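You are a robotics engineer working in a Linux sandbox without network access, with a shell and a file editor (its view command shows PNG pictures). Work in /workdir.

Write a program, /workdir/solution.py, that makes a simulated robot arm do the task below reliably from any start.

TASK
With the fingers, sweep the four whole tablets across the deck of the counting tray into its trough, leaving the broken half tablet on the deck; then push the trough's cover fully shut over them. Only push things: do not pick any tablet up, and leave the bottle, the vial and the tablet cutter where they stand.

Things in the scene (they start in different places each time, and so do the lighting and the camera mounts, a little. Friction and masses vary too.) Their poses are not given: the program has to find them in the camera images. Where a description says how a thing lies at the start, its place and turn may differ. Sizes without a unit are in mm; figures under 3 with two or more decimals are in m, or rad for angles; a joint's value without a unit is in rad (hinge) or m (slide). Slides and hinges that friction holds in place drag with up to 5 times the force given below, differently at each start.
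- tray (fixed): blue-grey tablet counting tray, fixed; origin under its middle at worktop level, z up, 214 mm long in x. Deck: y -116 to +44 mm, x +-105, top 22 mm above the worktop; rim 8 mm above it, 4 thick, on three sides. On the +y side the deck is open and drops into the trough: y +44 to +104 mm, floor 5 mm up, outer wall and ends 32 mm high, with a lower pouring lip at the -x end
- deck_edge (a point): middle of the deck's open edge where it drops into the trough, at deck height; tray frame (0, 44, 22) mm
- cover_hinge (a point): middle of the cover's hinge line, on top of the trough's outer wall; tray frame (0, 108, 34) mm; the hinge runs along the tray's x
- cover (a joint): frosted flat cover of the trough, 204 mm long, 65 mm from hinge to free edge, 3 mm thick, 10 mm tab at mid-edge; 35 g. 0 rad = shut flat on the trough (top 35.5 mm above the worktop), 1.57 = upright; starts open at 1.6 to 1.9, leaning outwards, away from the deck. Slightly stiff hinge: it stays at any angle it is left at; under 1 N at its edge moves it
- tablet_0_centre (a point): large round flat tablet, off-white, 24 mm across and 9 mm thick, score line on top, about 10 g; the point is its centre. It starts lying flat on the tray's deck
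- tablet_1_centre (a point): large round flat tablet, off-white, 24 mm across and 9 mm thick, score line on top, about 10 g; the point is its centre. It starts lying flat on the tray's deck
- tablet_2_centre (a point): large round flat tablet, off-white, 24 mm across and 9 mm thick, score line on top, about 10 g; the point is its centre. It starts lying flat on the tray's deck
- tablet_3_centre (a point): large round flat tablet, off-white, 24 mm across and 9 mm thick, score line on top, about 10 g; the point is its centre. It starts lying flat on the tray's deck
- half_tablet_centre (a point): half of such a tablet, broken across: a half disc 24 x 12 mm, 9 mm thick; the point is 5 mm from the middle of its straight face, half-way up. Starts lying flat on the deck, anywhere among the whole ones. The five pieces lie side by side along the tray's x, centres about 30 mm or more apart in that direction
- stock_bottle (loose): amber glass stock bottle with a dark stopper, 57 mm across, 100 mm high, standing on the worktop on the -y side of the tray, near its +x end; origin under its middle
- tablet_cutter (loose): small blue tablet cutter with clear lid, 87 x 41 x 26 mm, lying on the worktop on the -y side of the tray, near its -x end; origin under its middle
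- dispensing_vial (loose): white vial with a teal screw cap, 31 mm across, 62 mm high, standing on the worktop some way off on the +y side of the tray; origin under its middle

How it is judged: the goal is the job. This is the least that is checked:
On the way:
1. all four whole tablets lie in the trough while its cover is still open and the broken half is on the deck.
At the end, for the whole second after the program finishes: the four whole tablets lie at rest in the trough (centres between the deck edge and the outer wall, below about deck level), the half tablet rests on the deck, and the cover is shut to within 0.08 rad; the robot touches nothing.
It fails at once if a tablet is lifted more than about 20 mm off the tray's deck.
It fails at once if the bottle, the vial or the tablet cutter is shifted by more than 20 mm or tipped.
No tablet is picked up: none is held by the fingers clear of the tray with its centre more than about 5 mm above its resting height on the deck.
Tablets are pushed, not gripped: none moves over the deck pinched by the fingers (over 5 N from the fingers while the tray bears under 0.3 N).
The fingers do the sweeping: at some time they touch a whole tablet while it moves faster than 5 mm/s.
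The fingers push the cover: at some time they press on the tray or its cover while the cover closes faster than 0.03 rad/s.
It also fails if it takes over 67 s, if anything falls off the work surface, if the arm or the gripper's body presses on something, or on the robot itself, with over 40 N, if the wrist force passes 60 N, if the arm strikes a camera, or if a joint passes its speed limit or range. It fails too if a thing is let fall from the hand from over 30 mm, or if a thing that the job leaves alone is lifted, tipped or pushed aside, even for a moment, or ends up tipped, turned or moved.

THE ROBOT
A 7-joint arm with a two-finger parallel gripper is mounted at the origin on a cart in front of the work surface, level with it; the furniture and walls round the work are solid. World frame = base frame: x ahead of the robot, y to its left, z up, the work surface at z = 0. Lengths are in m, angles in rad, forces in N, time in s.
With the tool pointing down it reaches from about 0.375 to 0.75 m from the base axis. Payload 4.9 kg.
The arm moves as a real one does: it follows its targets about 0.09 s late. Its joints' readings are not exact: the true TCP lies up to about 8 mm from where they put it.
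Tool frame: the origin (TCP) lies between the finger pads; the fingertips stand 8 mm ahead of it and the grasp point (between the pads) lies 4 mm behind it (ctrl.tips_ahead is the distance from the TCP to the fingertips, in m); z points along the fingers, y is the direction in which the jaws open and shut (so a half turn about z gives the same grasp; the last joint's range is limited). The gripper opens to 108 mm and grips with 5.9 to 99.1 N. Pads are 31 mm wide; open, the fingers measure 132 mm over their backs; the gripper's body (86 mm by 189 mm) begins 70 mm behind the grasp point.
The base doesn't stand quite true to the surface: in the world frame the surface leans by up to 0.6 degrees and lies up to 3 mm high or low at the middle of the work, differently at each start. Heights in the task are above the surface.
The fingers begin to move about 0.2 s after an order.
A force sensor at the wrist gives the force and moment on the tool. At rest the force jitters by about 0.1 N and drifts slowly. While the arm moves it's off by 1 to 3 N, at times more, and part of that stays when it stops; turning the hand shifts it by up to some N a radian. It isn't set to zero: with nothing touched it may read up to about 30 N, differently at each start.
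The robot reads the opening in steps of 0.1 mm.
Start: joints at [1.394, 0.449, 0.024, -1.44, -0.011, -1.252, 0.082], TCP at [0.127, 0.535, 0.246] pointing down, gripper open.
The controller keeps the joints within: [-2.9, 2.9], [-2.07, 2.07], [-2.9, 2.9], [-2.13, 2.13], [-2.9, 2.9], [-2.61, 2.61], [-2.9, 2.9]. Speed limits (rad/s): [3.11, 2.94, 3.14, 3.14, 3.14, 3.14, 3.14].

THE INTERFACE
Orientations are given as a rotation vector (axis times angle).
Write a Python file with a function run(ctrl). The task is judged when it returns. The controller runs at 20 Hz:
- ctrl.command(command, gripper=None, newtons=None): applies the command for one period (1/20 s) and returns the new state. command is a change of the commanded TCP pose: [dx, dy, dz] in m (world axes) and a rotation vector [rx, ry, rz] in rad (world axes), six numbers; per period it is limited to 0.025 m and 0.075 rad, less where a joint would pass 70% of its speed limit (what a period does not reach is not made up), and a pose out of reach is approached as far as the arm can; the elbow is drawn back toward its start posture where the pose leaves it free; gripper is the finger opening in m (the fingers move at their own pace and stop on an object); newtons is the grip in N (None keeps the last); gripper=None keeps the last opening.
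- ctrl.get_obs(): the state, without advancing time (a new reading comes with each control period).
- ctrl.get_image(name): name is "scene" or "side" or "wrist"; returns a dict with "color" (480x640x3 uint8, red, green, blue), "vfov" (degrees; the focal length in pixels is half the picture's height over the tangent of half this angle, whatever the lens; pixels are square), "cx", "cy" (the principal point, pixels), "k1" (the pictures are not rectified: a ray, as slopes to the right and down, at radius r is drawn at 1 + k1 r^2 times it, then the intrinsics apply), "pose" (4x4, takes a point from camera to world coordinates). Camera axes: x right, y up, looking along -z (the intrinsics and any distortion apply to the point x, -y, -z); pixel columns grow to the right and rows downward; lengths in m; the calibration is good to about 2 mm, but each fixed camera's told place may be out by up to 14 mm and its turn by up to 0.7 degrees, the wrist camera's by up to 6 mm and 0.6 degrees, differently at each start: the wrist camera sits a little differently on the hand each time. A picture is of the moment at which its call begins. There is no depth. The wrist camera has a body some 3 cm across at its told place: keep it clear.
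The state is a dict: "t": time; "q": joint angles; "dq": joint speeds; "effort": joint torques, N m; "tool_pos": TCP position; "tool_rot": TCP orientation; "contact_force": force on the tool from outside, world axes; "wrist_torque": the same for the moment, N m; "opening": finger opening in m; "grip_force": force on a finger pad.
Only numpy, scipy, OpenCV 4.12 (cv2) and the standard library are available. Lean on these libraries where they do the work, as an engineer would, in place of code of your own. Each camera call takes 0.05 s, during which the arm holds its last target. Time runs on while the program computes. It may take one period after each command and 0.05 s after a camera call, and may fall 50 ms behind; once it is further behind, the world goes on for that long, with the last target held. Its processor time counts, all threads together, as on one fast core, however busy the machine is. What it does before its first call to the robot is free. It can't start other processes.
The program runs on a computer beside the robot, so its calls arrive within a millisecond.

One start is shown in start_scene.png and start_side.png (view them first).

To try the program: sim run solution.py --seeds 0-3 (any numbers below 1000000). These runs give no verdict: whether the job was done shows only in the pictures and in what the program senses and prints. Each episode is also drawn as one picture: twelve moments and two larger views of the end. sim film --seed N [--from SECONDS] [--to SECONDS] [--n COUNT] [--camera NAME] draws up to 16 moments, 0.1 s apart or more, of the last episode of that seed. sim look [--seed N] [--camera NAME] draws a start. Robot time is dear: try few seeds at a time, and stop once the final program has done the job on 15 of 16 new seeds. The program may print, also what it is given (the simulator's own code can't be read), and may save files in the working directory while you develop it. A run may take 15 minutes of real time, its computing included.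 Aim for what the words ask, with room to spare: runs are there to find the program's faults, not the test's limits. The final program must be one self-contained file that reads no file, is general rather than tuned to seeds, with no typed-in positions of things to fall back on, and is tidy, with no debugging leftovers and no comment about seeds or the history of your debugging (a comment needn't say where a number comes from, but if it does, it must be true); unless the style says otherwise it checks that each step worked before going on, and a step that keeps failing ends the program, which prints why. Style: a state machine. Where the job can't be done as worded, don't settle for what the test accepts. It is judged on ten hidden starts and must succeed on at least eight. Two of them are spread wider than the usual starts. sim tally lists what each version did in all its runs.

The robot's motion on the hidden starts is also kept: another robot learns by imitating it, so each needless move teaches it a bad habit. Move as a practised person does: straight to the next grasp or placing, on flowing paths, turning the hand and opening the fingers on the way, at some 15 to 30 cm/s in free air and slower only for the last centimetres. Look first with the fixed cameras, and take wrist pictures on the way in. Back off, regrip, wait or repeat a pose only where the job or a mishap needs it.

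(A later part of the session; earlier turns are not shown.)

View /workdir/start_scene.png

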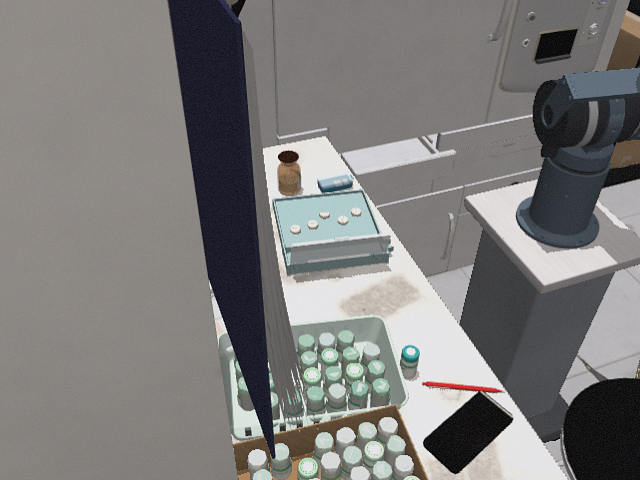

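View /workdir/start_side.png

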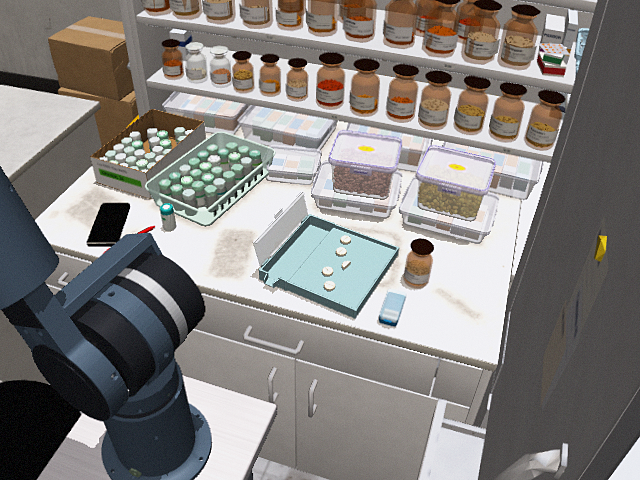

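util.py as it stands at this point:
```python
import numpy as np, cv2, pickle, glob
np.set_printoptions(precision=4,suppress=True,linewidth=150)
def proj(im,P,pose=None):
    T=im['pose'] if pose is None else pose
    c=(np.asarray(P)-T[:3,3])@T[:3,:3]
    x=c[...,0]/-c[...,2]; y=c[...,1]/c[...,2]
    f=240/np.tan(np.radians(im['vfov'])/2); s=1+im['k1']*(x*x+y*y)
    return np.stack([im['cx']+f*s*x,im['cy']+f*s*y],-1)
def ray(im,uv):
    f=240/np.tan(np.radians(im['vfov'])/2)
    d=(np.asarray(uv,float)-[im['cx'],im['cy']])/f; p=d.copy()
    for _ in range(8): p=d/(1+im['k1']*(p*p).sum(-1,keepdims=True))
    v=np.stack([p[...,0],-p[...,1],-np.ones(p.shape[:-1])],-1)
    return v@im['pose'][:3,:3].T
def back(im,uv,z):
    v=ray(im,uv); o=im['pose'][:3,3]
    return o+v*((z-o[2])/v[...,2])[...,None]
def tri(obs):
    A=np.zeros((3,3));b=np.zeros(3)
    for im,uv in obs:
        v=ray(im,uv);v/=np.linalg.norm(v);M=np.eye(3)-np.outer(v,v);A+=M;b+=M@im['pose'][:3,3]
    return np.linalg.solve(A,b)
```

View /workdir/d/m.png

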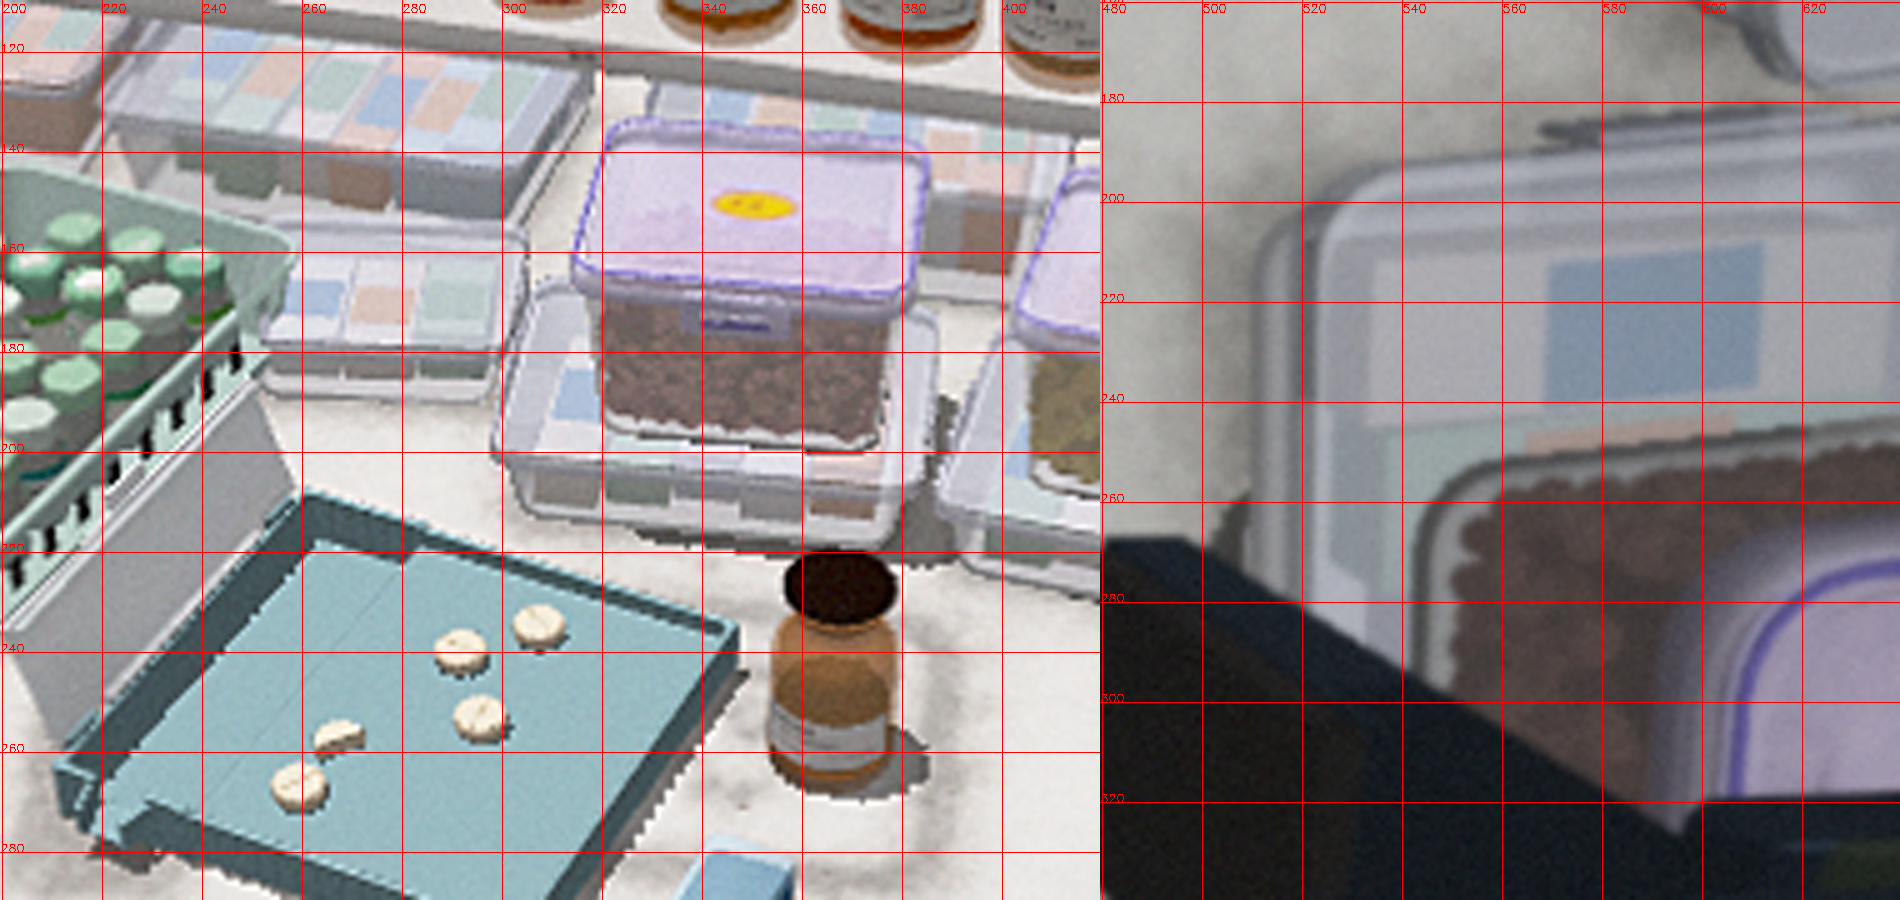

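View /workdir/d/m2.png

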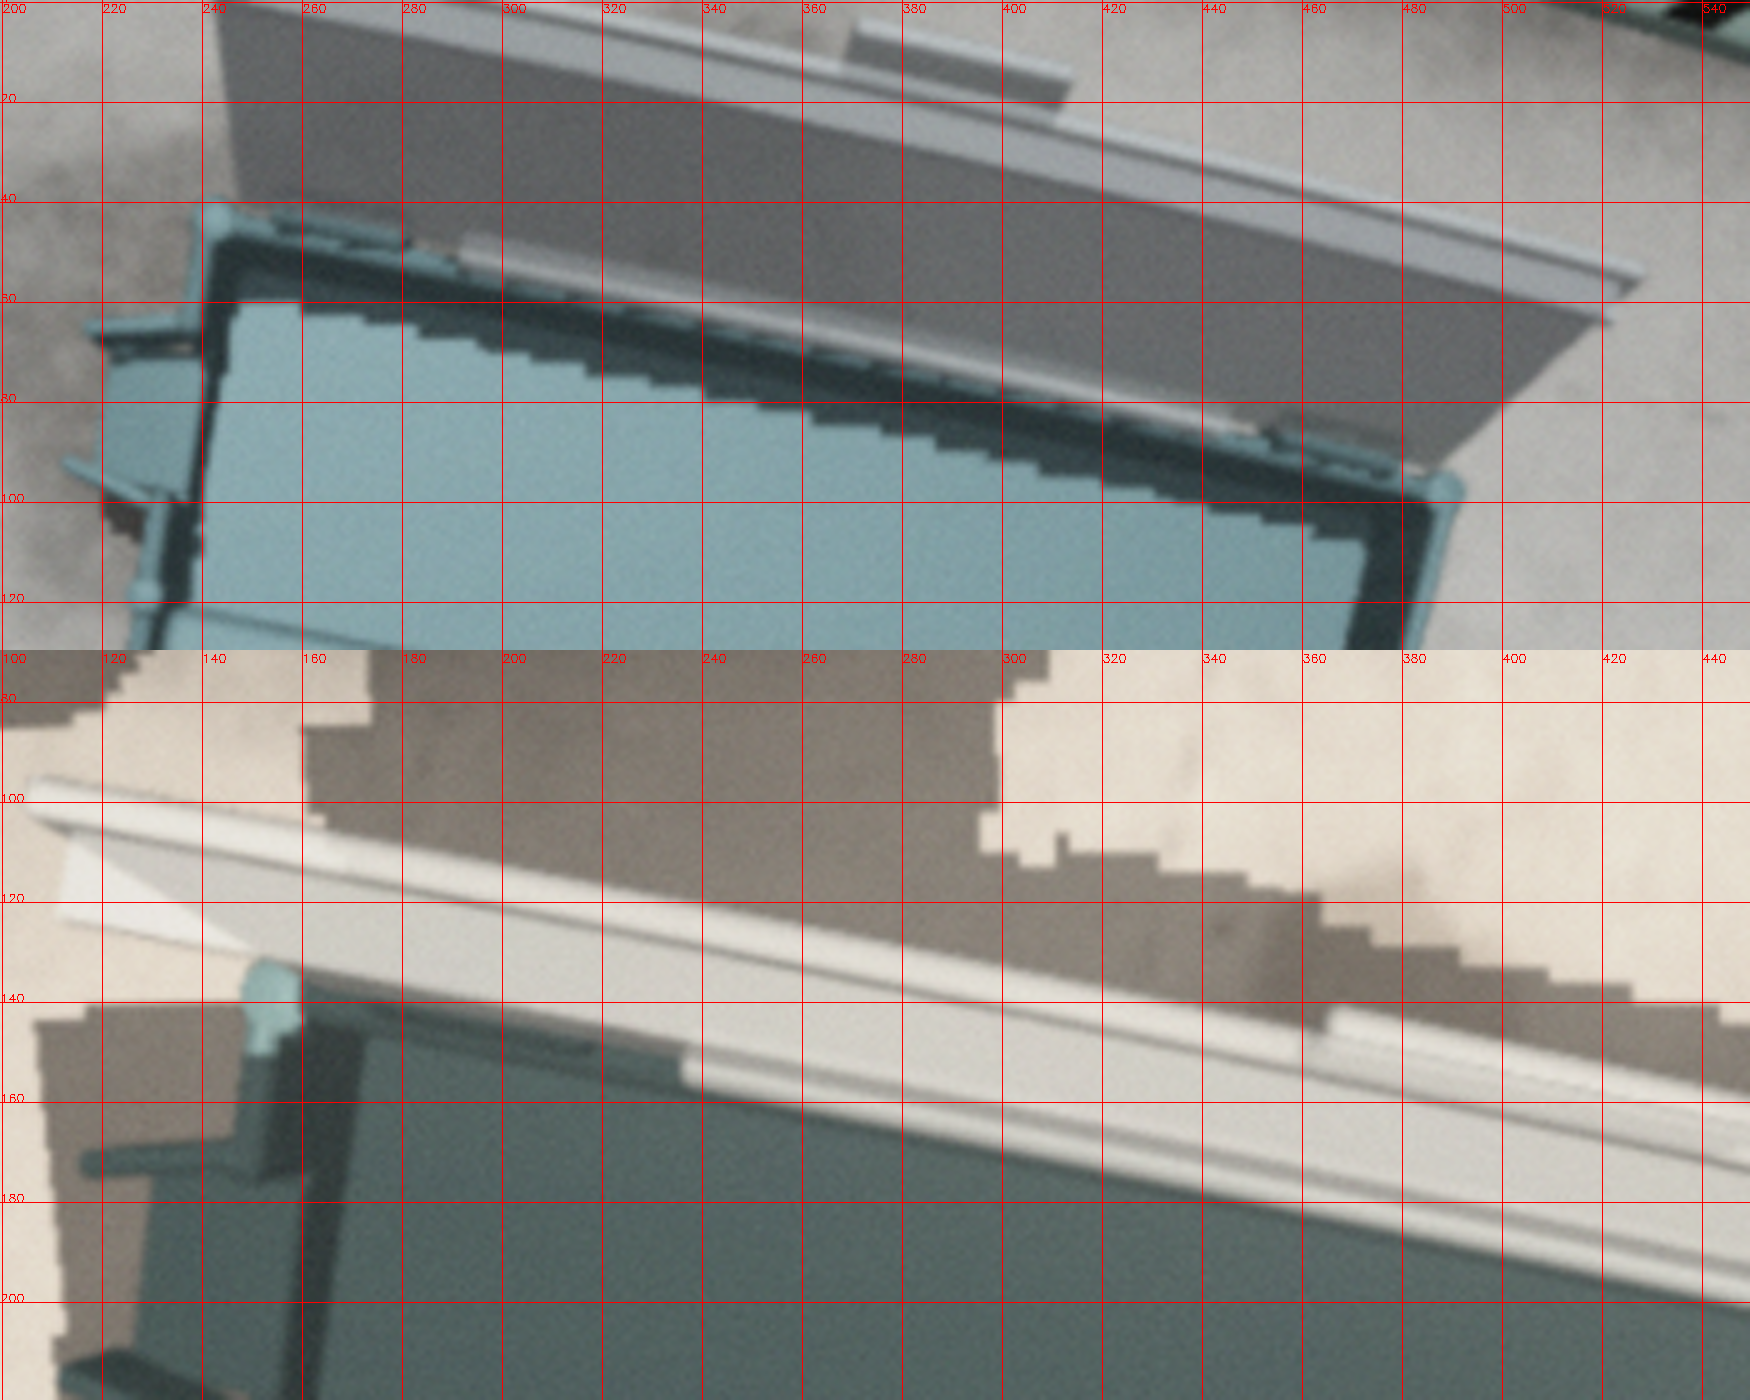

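```bash
cd /workdir; python3 -c "
from util import *
L,I=pickle.load(open('d/p1_4127.pkl','rb'))
W=[i for i in I if i['name']=='wrist'];S=[i for i in I if i['name']=='side'];C=[i for i in I if i['name']=='scene']
P=tri([(S[0],(316,162.5)),(W[3],(612,279))]);print('lid',P,proj(S[0],P),proj(W[3],P))
for uv in [(316,163),(350,166.5),(381,168.5),(404,176)]: print(back(S[0],np.array(uv),P[2]))
print('base',tri([(S[0],(299,200)),(W[3],(526,198))]), back(S[0],np.array([305,213]),0),back(S[0],np.array([375,218]),0))
print('tray corner',tri([(S[0],(260.5,208)),(W[3],(489,98))]))
print('cover',tri([(S[0],(251,190)),(W[3],(528,54))]))
for r in (0.006,): print(back(W[3],np.array([[590,300],[512,240]]),P[2]-0.01))
"
```

```text
lid [ 0.6972 -0.0781  0.1492] [318.4609 159.4272] [600.2837 269.9632]
[ 0.6821 -0.0765  0.1492]
[ 0.6862 -0.1536  0.1492]
[ 0.6945 -0.2217  0.1492]
[ 0.6782 -0.2755  0.1492]
base [ 0.6922 -0.0374  0.0365] [ 0.6817 -0.0453  0.    ] [ 0.7027 -0.2125  0.    ]
tray corner [0.6632 0.0507 0.0144]
cover [0.6816 0.0808 0.0485]
[[ 0.7007 -0.1027  0.1392]
 [ 0.6391 -0.0604  0.1392]]
```

```bash
cd /workdir; python3 -c "
from util import *
rows=[]
for k,f in enumerate(['d/p1_4127.pkl','d/p1_3872.pkl']):
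    L,I=pickle.load(open(f,'rb'))
    W=[i for i in I if i['name']=='wrist'];S=[i for i in I if i['name']=='side']
    row=[]
    for im in (S[0],W[3],W[5]):
        c=cv2.GaussianBlur(im['color'].astype('f4'),(0,0),0.8)
        t=(c[...,1]+c[...,2]-2*c[...,0])/(c.sum(-1)+10)
        row.append(cv2.applyColorMap(np.clip(128+t*500,0,255).astype('u1'),cv2.COLORMAP_JET))
    rows.append(np.hstack(row))
    for im,pts in ((W[3],[(330,150),(380,290),(333,241),(265,170),(550,120),(200,290),(500,300)]),(W[5],[(250,300),(300,200),(270,320),(100,50),(350,290)]),(S[0],[(300,270),(230,150),(450,300)])):
        print([im['color'][v-2:v+3,u-2:u+3].mean((0,1)).round().tolist() for u,v in pts])
cv2.imwrite('d/m.png',np.vstack(rows))
"; for s in $(seq 12 43); do sim look --seed $s --camera side; done | tail -1
```

View /workdir/d/m.png

```text
[[131.0, 162.0, 167.0], [53.0, 68.0, 71.0], [93.0, 88.0, 76.0], [211.0, 202.0, 182.0], [181.0, 181.0, 177.0], [70.0, 77.0, 77.0], [26.0, 24.0, 24.0]]
[[53.0, 67.0, 71.0], [126.0, 157.0, 162.0], [52.0, 67.0, 70.0], [170.0, 170.0, 167.0], [23.0, 26.0, 31.0]]
[[153.0, 187.0, 194.0], [163.0, 177.0, 173.0], [189.0, 185.0, 180.0]]
[[120.0, 114.0, 106.0], [144.0, 169.0, 166.0], [145.0, 171.0, 167.0], [191.0, 188.0, 180.0], [208.0, 198.0, 184.0], [22.0, 27.0, 31.0], [39.0, 36.0, 34.0]]
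[[155.0, 183.0, 179.0], [85.0, 100.0, 98.0], [107.0, 128.0, 126.0], [119.0, 111.0, 103.0], [57.0, 69.0, 68.0]]
[[160.0, 188.0, 186.0], [147.0, 169.0, 142.0], [224.0, 213.0, 200.0]]
picture: /workdir/pics/look_44.png
```

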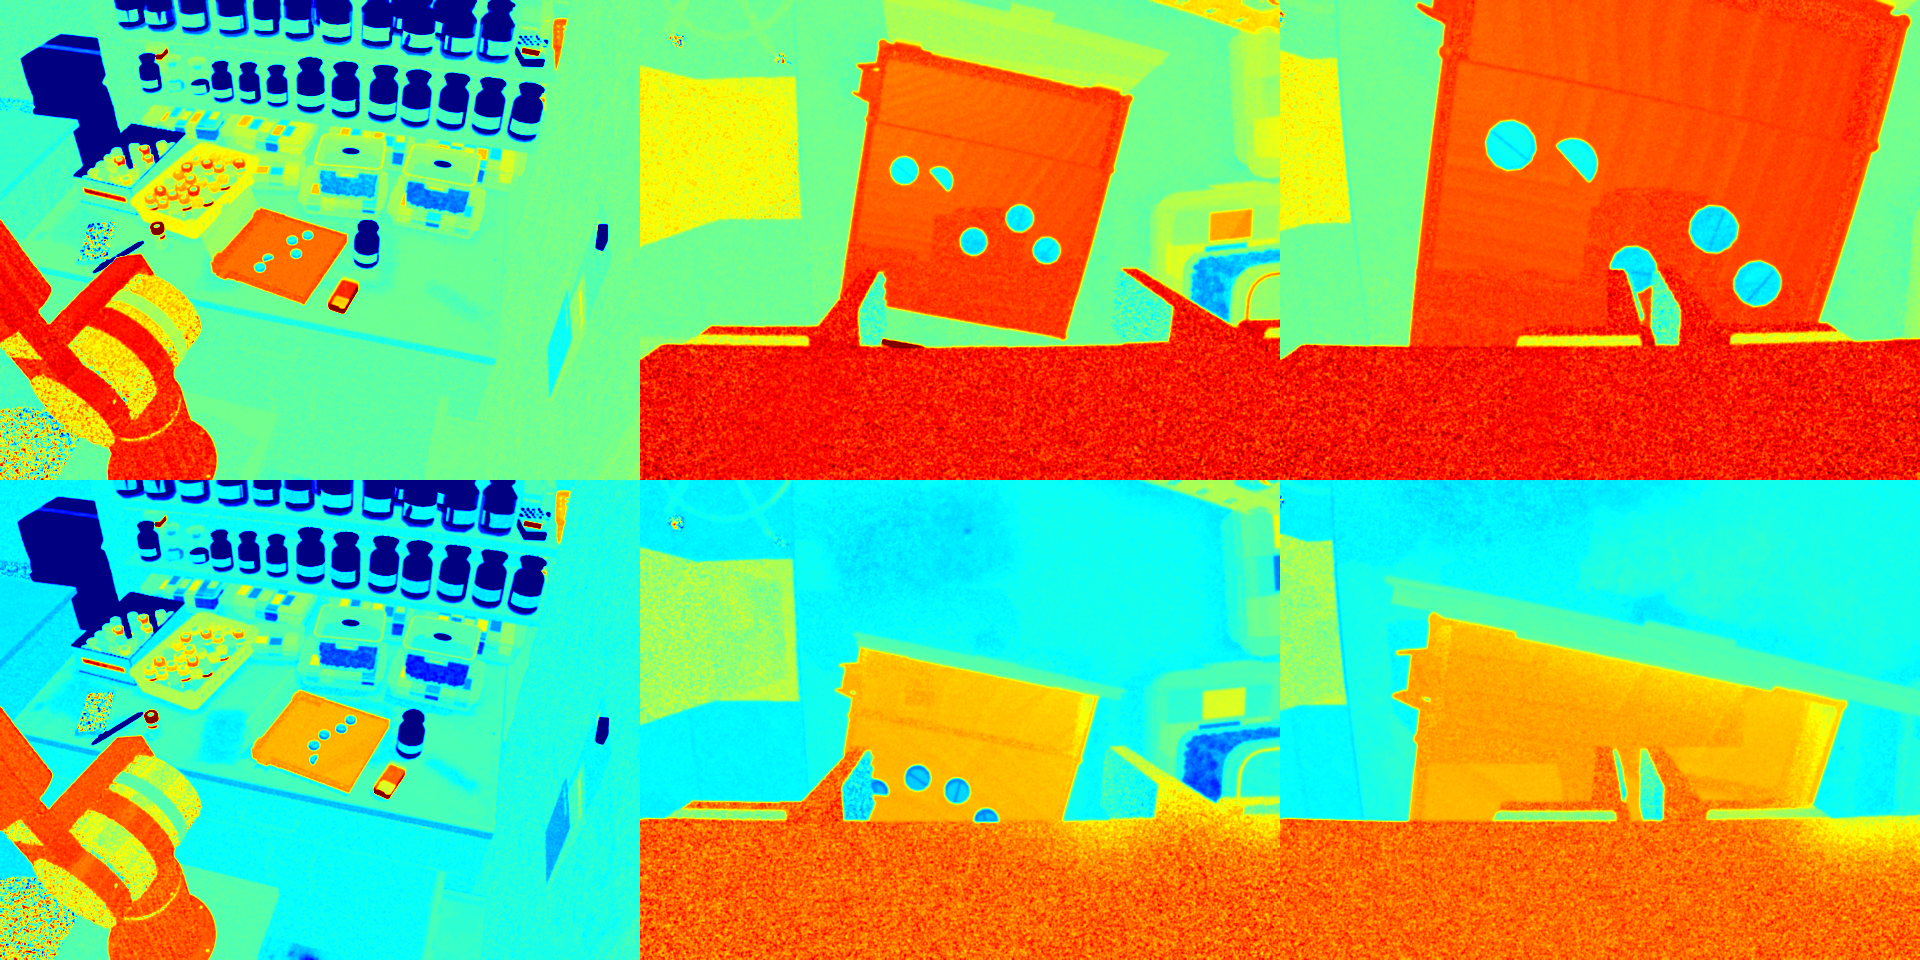

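```bash
cd /workdir; cat > proto.py <<'E'
from util import *
from scipy.spatial.transform import Rotation as R
from scipy.optimize import least_squares
def teal(c):
    c=cv2.GaussianBlur(c.astype('f4'),(0,0),0.8)
    return (c[...,1]+c[...,2]-2*c[...,0])/(c.sum(-1)+10)
def coarse(im):
    t=teal(im['color']); cell=0.005
    X,Y=np.meshgrid(np.arange(0.25,0.9,cell),np.arange(-0.45,0.4,cell),indexing='ij')
    uv=proj(im,np.stack([X,Y,X*0+0.02],-1)).astype('f4')
    o=cv2.remap(t,uv[...,0],uv[...,1],cv2.INTER_LINEAR,borderMode=cv2.BORDER_REPLICATE)
    o=np.clip((o-np.median(o)-0.05)/0.06,0,1).astype('f4')
    g=np.arange(-36,37)*cell; A,B=np.meshgrid(g,g,indexing='ij'); best=(-1,)
    for yaw in np.arange(-0.7,0.71,0.05):
        a=A*np.cos(yaw)+B*np.sin(yaw); b=-A*np.sin(yaw)+B*np.cos(yaw)
        d=np.maximum(abs(a)-0.114,abs(b+0.006)-0.116)
        k=(d<0)/(d<0).sum()-((d>0)&(d<0.02))/((d>0)&(d<0.02)).sum()
        s=cv2.filter2D(o,-1,k.astype('f4')); i=np.unravel_index(s.argmax(),s.shape)
        best=max(best,(s[i],X[i],Y[i],yaw))
    return best
def T6(p):
    T=np.eye(4);T[:3,:3]=R.from_rotvec(p[3:6]).as_matrix();T[:3,3]=p[:3];return T
def app(T,P): return P@T[:3,:3].T+T[:3,3]
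def model(cam):
    P=[];D=[];K=[]
    def seg(a,b,k,n=20):
        a=np.array(a)/1e3;b=np.array(b)/1e3
        P.append(np.linspace(a,b,n));D.append(np.tile((b-a)/np.linalg.norm(b-a),(n,1)));K.append([k]*n)
    z=lambda out,top: 0 if out else top
    seg((107,-112,z(cam[0]>.107,29)),(107,36,z(cam[0]>.107,29)),0)
    seg((107,52,z(cam[0]>.107,31)),(107,100,z(cam[0]>.107,31)),1,8)
    seg((100,106,32),(-100,106,32),2)
    seg((-107,36,z(cam[0]<-.107,29)),(-107,-112,z(cam[0]<-.107,29)),3)
    seg((-100,-120,z(cam[1]<-.12,29)),(100,-120,z(cam[1]<-.12,29)),4)
    return np.vstack(P),np.vstack(D),np.concatenate(K)
def edges(im,T,reach,L,maxv):
    cam=app(np.linalg.inv(T),im['pose'][:3,3]);P,D,K=model(cam)
    u=proj(im,app(T,P));d=proj(im,app(T,P+1e-3*D))-u;d/=np.linalg.norm(d,axis=1)[:,None]
    n=np.c_[-d[:,1],d[:,0]]
    s=np.arange(-reach,reach+.01,0.5)
    pr=0
    for a in(-2,0,2):
        q=(u[:,None]+s[None,:,None]*n[:,None]+a*d[:,None]).astype('f4')
        pr=pr+cv2.remap(L,q[...,0],q[...,1],cv2.INTER_LINEAR)/3
    g=pr[:,:-2]-pr[:,2:]; i=g[:,1:-1].argmax(1)+1; r=np.arange(len(P))
    a,b,c=g[r,i-1],g[r,i],g[r,i+1]; off=s[i+1]+0.25*np.clip((a-c)/(a-2*b+c-1e-9),-1,1)
    e=u+off[:,None]*n
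    ok=(b>3)&(e[:,0]>4)&(e[:,0]<635)&(e[:,1]>4)&(e[:,1]<maxv)
    return P[ok],e[ok],n[ok],K[ok]
def fit(im,p0,sig,maxv=475,reaches=(20,8,3)):
    c=cv2.GaussianBlur(im['color'].astype('f4'),(0,0),0.8);t=teal(im['color'])
    L=c[...,1]+c[...,2]-2*c[...,0]-np.percentile(t[:maxv:4,::4],25)*c.sum(-1)
    p=p0.copy()
    for reach in reaches:
        P,e,n,K=edges(im,T6(p),reach,L,maxv)
        res=lambda p:np.r_[((proj(im,app(T6(p),P))-e)*n).sum(1),(p-p0)/sig]
        p=least_squares(res,p,loss='soft_l1' if reach>5 else 'cauchy',f_scale=0.7,x_scale=sig).x
    r=res(p)[:-6]
    return p,[(k,(K==k).sum(),round(np.median(r[K==k]),2),round(np.std(r[K==k]),2)) for k in np.unique(K)]
if __name__=='__main__':
  for f in ['d/p1_4127.pkl','d/p1_3872.pkl']:
    L,I=pickle.load(open(f,'rb'))
    W=[i for i in I if i['name']=='wrist'];S=[i for i in I if i['name']=='side']
    b=coarse(S[0]);print(b)
    p0=np.array([b[1],b[2],0,0,0,b[3]]);sig=np.array([.02,.02,.01,.01,.01,.05])
    p,st=fit(S[0],p0,sig,reaches=(8,4,3));print('side',p,np.array(st).tolist())
    ps=p.copy()
    for w in W[2:]:
        p,st=fit(w,ps,sig,262 if w is not W[3] else 320);print('wrist',p,np.array(st).tolist())
        if w is W[3]: pw=p
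    if '4127' in f:
        s=dict(S[0]);s['pose']=T6(pw)@np.linalg.inv(T6(ps))@s['pose']
        P=tri([(s,(316,162.5)),(W[3],(612,279))]);print('lid',P,proj(s,P),proj(W[3],P))
        for uv in [(316,163),(350,166.5),(381,168.5),(404,176)]: print(back(s,np.array(uv),P[2]))
        print('base',tri([(s,(299,200)),(W[3],(526,198))]))
        print('cover',app(np.linalg.inv(T6(pw)),tri([(s,(251,190)),(W[3],(528,54))])))
E
python3 proto.py
cat > spread.py <<'E'
from proto import *
L,I=pickle.load(open('d/p1_4127.pkl','rb'));S=I[0]
sift=cv2.SIFT_create();g=lambda c:cv2.cvtColor(c,cv2.COLOR_RGB2GRAY)
k0,d0=sift.detectAndCompute(g(S['color']),None)
rows=[]
for n in range(5,45):
    c=cv2.imread('pics/look_%d.png'%n)[...,::-1].copy()
    k,d=sift.detectAndCompute(g(c),None)
    m=[a for a,b in cv2.BFMatcher().knnMatch(d,d0,k=2) if a.distance<0.75*b.distance]
    A=np.float32([k[a.queryIdx].pt for a in m]);B=np.float32([k0[a.trainIdx].pt for a in m])
    sel=(B[:,1]>130)&(B[:,1]<380)&(B[:,0]<520)&((B[:,0]>200)|(B[:,1]<230))
    H,_=cv2.findHomography(A[sel],B[sel],cv2.RANSAC,2.0)
    im=dict(S);im['color']=cv2.warpPerspective(c,H,(640,480))
    b=coarse(im);p,st=fit(im,np.array([b[1],b[2],0,0,0,b[3]]),np.array([.02,.02,.001,.002,.002,.05]),reaches=(8,4,3))
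    X,Y=np.meshgrid(np.arange(-100,101),np.arange(-112,44),indexing='ij')
    uv=proj(im,app(T6(p),np.stack([X,Y,X*0+27],-1)/1e3)).astype('f4')
    o=cv2.remap(teal(im['color']),uv[...,0],uv[...,1],1)
    N,lab,stt,cen=cv2.connectedComponentsWithStats((o<np.median(o)-0.11).astype('u1'))
    pc=sorted([(round(c[1]-100),round(c[0]-112),int(a[4])) for c,a in zip(cen[1:],stt[1:]) if a[4]>120])
    far=app(T6(p),np.array([pc[-1][0],pc[-1][1],0])/1e3)
    print(n-1,round(b[0],2),p[[0,1,5]],far[:2],pc)
E
python3 spread.py
```

```text
(np.float32(0.79078156), np.float64(0.5150000000000002), np.float64(-0.029999999999999638), np.float64(-0.1999999999999995))
side [ 0.573  -0.005  -0.0501 -0.0251 -0.0429 -0.2202] [[0.0, 20.0, 0.03, 0.14], [1.0, 8.0, -0.1, 0.03], [2.0, 20.0, 0.09, 0.86], [3.0, 20.0, -0.02, 0.15], [4.0, 19.0, 0.07, 0.12]]
wrist [ 0.5659 -0.0222 -0.0508 -0.0261 -0.0428 -0.2021] [[0.0, 4.0, -0.21, 0.07], [1.0, 5.0, 0.29, 0.17], [2.0, 16.0, 0.02, 0.09]]
wrist [ 0.5702  0.0063 -0.0267  0.1752  0.3404 -0.1149] [[0.0, 20.0, -0.07, 0.42], [1.0, 2.0, 0.97, 0.11], [2.0, 14.0, -0.06, 0.18], [3.0, 1.0, 2.71, 0.0], [4.0, 5.0, 0.04, 0.55]]
wrist [ 0.5782 -0.0255 -0.0761 -0.0292 -0.0456 -0.2111] [[0.0, 15.0, -0.05, 0.64], [1.0, 8.0, 0.03, 0.06], [2.0, 16.0, -0.01, 0.89], [3.0, 4.0, 1.52, 2.09], [4.0, 2.0, 1.44, 1.09]]
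wrist [ 0.5838 -0.0068 -0.0564 -0.0251 -0.0427 -0.213 ] [[0.0, 14.0, -0.02, 0.96], [1.0, 7.0, 0.05, 0.65], [3.0, 2.0, 0.02, 0.0]]
wrist [ 0.5781 -0.0255 -0.0761 -0.0285 -0.0451 -0.2104] [[0.0, 15.0, -0.0, 0.64], [1.0, 8.0, 0.03, 0.1], [2.0, 16.0, -0.06, 0.93], [3.0, 4.0, 1.28, 2.13], [4.0, 2.0, 0.57, 0.51]]
lid [ 0.739  -0.0972  0.1109] [316.017  163.1931] [614.2404 279.2631]
[ 0.7395 -0.097   0.1109]
[ 0.7328 -0.1812  0.1109]
[ 0.7302 -0.253   0.1109]
[ 0.7134 -0.3077  0.1109]
base [ 0.69   -0.0433  0.0424]
cover [0.0573 0.0903 0.1195]
(np.float32(0.8522779), np.float64(0.5100000000000002), np.float64(-0.14499999999999974), np.float64(-0.1999999999999995))
side [ 0.5302 -0.1414 -0.0152 -0.0093  0.0015 -0.2085] [[0.0, 20.0, 0.02, 0.06], [1.0, 8.0, -0.0, 0.1], [2.0, 20.0, 0.16, 0.72], [3.0, 20.0, 0.0, 0.09], [4.0, 20.0, 0.05, 0.21]]
wrist [ 0.5302 -0.1414 -0.0152 -0.0093  0.0015 -0.2085] []
wrist [ 0.5321 -0.1542 -0.048  -0.0056  0.002  -0.198 ] [[0.0, 6.0, 0.29, 0.71], [1.0, 8.0, -0.12, 0.06], [2.0, 20.0, 0.07, 0.85], [3.0, 5.0, 0.12, 1.55]]
wrist [ 0.5161 -0.1345 -0.0122 -0.0103  0.0016 -0.2904] [[1.0, 6.0, -0.08, 1.36], [2.0, 9.0, -0.0, 1.62], [3.0, 6.0, -0.23, 0.96]]
wrist [ 0.5252 -0.1484 -0.0156 -0.0092  0.0015 -0.2033] [[1.0, 3.0, 0.02, 0.07], [2.0, 19.0, -0.04, 1.07]]
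wrist [ 0.5162 -0.1343 -0.0122 -0.0104  0.0016 -0.2879] [[1.0, 6.0, -0.08, 1.27], [2.0, 9.0, -0.56, 1.61], [3.0, 6.0, -0.19, 1.15]]
4 0.84 [ 0.5655 -0.1404  0.09  ] [ 0.6311 -0.1234] [(-75, -13, 474), (-40, -38, 229), (-4, 2, 471), (34, -32, 481), (67, 11, 476)]
5 0.57 [0.5924 0.0056 0.2444] [ 0.6685 -0.0187] [(-82, 6, 289), (-46, 8, 264), (-6, -28, 271), (29, 8, 265), (68, -42, 169)]
6 0.79 [ 0.553   0.0203 -0.1251] [0.6189 0.0161] [(-71, -30, 539), (-40, -8, 543), (-2, -47, 545), (32, 2, 540), (66, 4, 284)]
7 0.84 [ 0.5584 -0.0537 -0.1094] [ 0.6201 -0.1048] [(-75, -1, 501), (-37, -25, 501), (-4, -26, 507), (37, -6, 338), (67, -44, 507)]
8 0.44 [0.5747 0.0258 0.156 ] [0.6589 0.0057] [(-77, -19, 252), (-42, -14, 275), (36, -7, 288), (80, -33, 352)]
9 0.82 [ 0.4957 -0.1664  0.1516] [ 0.5611 -0.1574] [(-75, 5, 445), (-43, -22, 451), (-6, 1, 278), (31, -6, 445), (66, -1, 461)]
10 0.83 [ 0.5243 -0.0892 -0.137 ] [ 0.5919 -0.0965] [(-74, -40, 495), (-38, 7, 310), (-2, -4, 497), (31, -5, 508), (68, 2, 532)]
11 0.82 [ 0.5828 -0.0132 -0.2135] [ 0.6438 -0.0714] [(-75, 1, 534), (-34, -18, 549), (0, -40, 533), (34, -25, 357), (72, -44, 535)]
12 0.82 [ 0.562   0.0088 -0.133 ] [0.6315 0.0005] [(-75, -40, 520), (-36, -3, 521), (-5, -39, 522), (33, 0, 282), (70, 1, 529)]
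13 0.85 [ 0.5642 -0.0605  0.1361] [ 0.6339 -0.054 ] [(-76, -16, 553), (-39, -24, 572), (-5, -14, 300), (32, -31, 566), (70, -3, 583)]
14 0.78 [ 0.5093 -0.0221  0.2497] [ 0.5592 -0.0073] [(-74, -22, 567), (-42, -1, 373), (-1, -27, 590), (52, 2, 1227)]
15 0.83 [ 0.5633 -0.0558 -0.1927] [ 0.6296 -0.0708] [(-75, -45, 507), (-40, 4, 512), (-3, 2, 510), (32, -41, 495), (68, -2, 318)]
16 0.85 [ 0.5691 -0.0143  0.1817] [ 0.6499 -0.0005] [(-73, -29, 556), (-35, 2, 562), (3, -24, 568), (41, -26, 554), (82, -1, 388)]
17 0.82 [ 0.5177 -0.0685  0.0739] [ 0.5864 -0.0754] [(-75, -7, 556), (-40, -17, 548), (-5, -43, 323), (31, -27, 569), (68, -12, 575)]
18 0.8 [ 0.5955  0.0327 -0.1884] [0.6579 0.0026] [(-71, -22, 589), (-37, -49, 384), (0, -2, 597), (35, -16, 572), (67, -18, 589)]
19 0.82 [ 0.5791 -0.0404 -0.0948] [ 0.6453 -0.0939] [(-76, -41, 599), (-35, -4, 318), (0, -49, 608), (33, -47, 616), (71, -47, 609)]
20 0.82 [ 0.507  -0.1042 -0.0776] [ 0.5723 -0.1293] [(-76, -29, 384), (-40, -14, 586), (-5, -16, 594), (36, 4, 604), (67, -20, 617)]
21 0.82 [ 0.5374 -0.0917 -0.1629] [ 0.6037 -0.1137] [(-74, 9, 523), (-36, -9, 516), (16, -37, 1081), (69, -11, 355)]
22 0.81 [ 0.5356 -0.1182 -0.1048] [ 0.6038 -0.1294] [(-75, -10, 462), (-40, -1, 463), (-4, -16, 286), (30, -40, 446), (69, -4, 476)]
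23 0.83 [ 0.5458 -0.1222 -0.1547] [ 0.6088 -0.1462] [(-72, -1, 590), (-36, -24, 574), (-5, -26, 316), (34, -12, 581), (66, -14, 588)]
24 0.8 [ 0.5418 -0.0875  0.0737] [ 0.6093 -0.1056] [(-78, -23, 458), (-40, -18, 464), (-3, -17, 295), (32, -32, 467), (66, -23, 471)]
25 0.72 [ 0.5224 -0.1859 -0.0377] [ 0.5869 -0.2263] [(26, -3, 145), (66, -38, 243)]
26 0.8 [ 0.5398 -0.0729  0.0312] [ 0.6109 -0.0747] [(-73, 7, 549), (-39, -42, 549), (-4, -6, 380), (36, -19, 565), (71, -4, 564)]
27 0.75 [ 0.5096 -0.0433 -0.0561] [ 0.5797 -0.0422] [(-72, -2, 535), (-40, 7, 544), (0, 5, 550), (34, -31, 282), (70, 5, 549)]
28 0.82 [ 0.5231 -0.0543  0.0591] [ 0.5711 -0.0705] [(-77, -22, 542), (-41, -4, 551), (-1, -31, 561), (47, -19, 875)]
29 0.85 [ 0.5542 -0.1066 -0.0876] [ 0.621  -0.1355] [(-76, -32, 551), (-37, -19, 549), (-3, -50, 551), (35, -31, 559), (69, -23, 302)]
30 0.81 [ 0.505  -0.0776  0.0609] [ 0.5727 -0.0865] [(-73, 3, 572), (-39, -13, 581), (0, -25, 591), (34, -4, 591), (67, -13, 416)]
31 0.85 [ 0.5431 -0.1372  0.0112] [ 0.6272 -0.1473] [(-71, -40, 550), (-30, -24, 559), (6, -30, 548), (41, -25, 348), (84, -11, 573)]
32 0.8 [ 0.5584  0.0035 -0.0675] [ 0.6272 -0.0012] [(-73, 5, 489), (-36, -25, 272), (-2, 1, 500), (33, -44, 502), (69, 0, 507)]
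33 0.82 [ 0.5288 -0.1339 -0.1729] [ 0.5961 -0.1436] [(-76, -40, 501), (-41, -24, 495), (-4, 2, 509), (33, 9, 332), (68, 2, 513)]
34 0.83 [ 0.54   -0.0884  0.0942] [ 0.5921 -0.1196] [(-77, -4, 476), (-41, 6, 289), (-4, -38, 482), (49, -36, 1031)]
35 0.82 [ 0.4893 -0.1035  0.1845] [ 0.5643 -0.1241] [(-79, -27, 264), (-43, -1, 533), (-2, -43, 542), (34, -28, 547), (70, -34, 549)]
36 0.83 [ 0.5177 -0.0411  0.1194] [ 0.5884 -0.0517] [(-79, -28, 464), (-39, 0, 475), (-8, -46, 291), (28, -9, 490), (69, -19, 497)]
37 0.83 [ 0.5233 -0.0063  0.1112] [ 0.5923 -0.0116] [(-76, -24, 322), (-41, -43, 508), (-5, -42, 512), (31, -8, 526), (68, -13, 507)]
38 0.84 [ 0.561  -0.2027  0.0819] [ 0.6301 -0.202 ] [(-72, -40, 489), (-39, -14, 475), (-2, -3, 492), (31, -18, 245), (69, -5, 487)]
39 0.83 [ 0.5348 -0.1543 -0.0648] [ 0.6025 -0.1918] [(-76, -3, 265), (-37, -11, 461), (-6, -36, 465), (33, 7, 469), (70, -33, 485)]
40 0.77 [ 0.5784  0.0278 -0.2036] [ 0.637 -0.019] [(-72, 0, 577), (-36, -12, 576), (0, -54, 562), (32, -9, 385), (67, -34, 560)]
41 0.8 [ 0.5527 -0.0574  0.1704] [ 0.6209 -0.0589] [(-73, -26, 325), (-39, -11, 538), (-4, -22, 551), (35, -43, 555), (67, -13, 572)]
42 0.82 [ 0.5189 -0.1174  0.1144] [ 0.5904 -0.1353] [(-78, 8, 294), (-42, -21, 505), (-3, 0, 510), (32, -43, 496), (69, -26, 518)]
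43 0.83 [ 0.5522 -0.0866  0.169 ] [ 0.6168 -0.0613] [(-74, -30, 501), (-39, -17, 331), (-4, -26, 524), (32, 14, 525), (68, 14, 524)]
```

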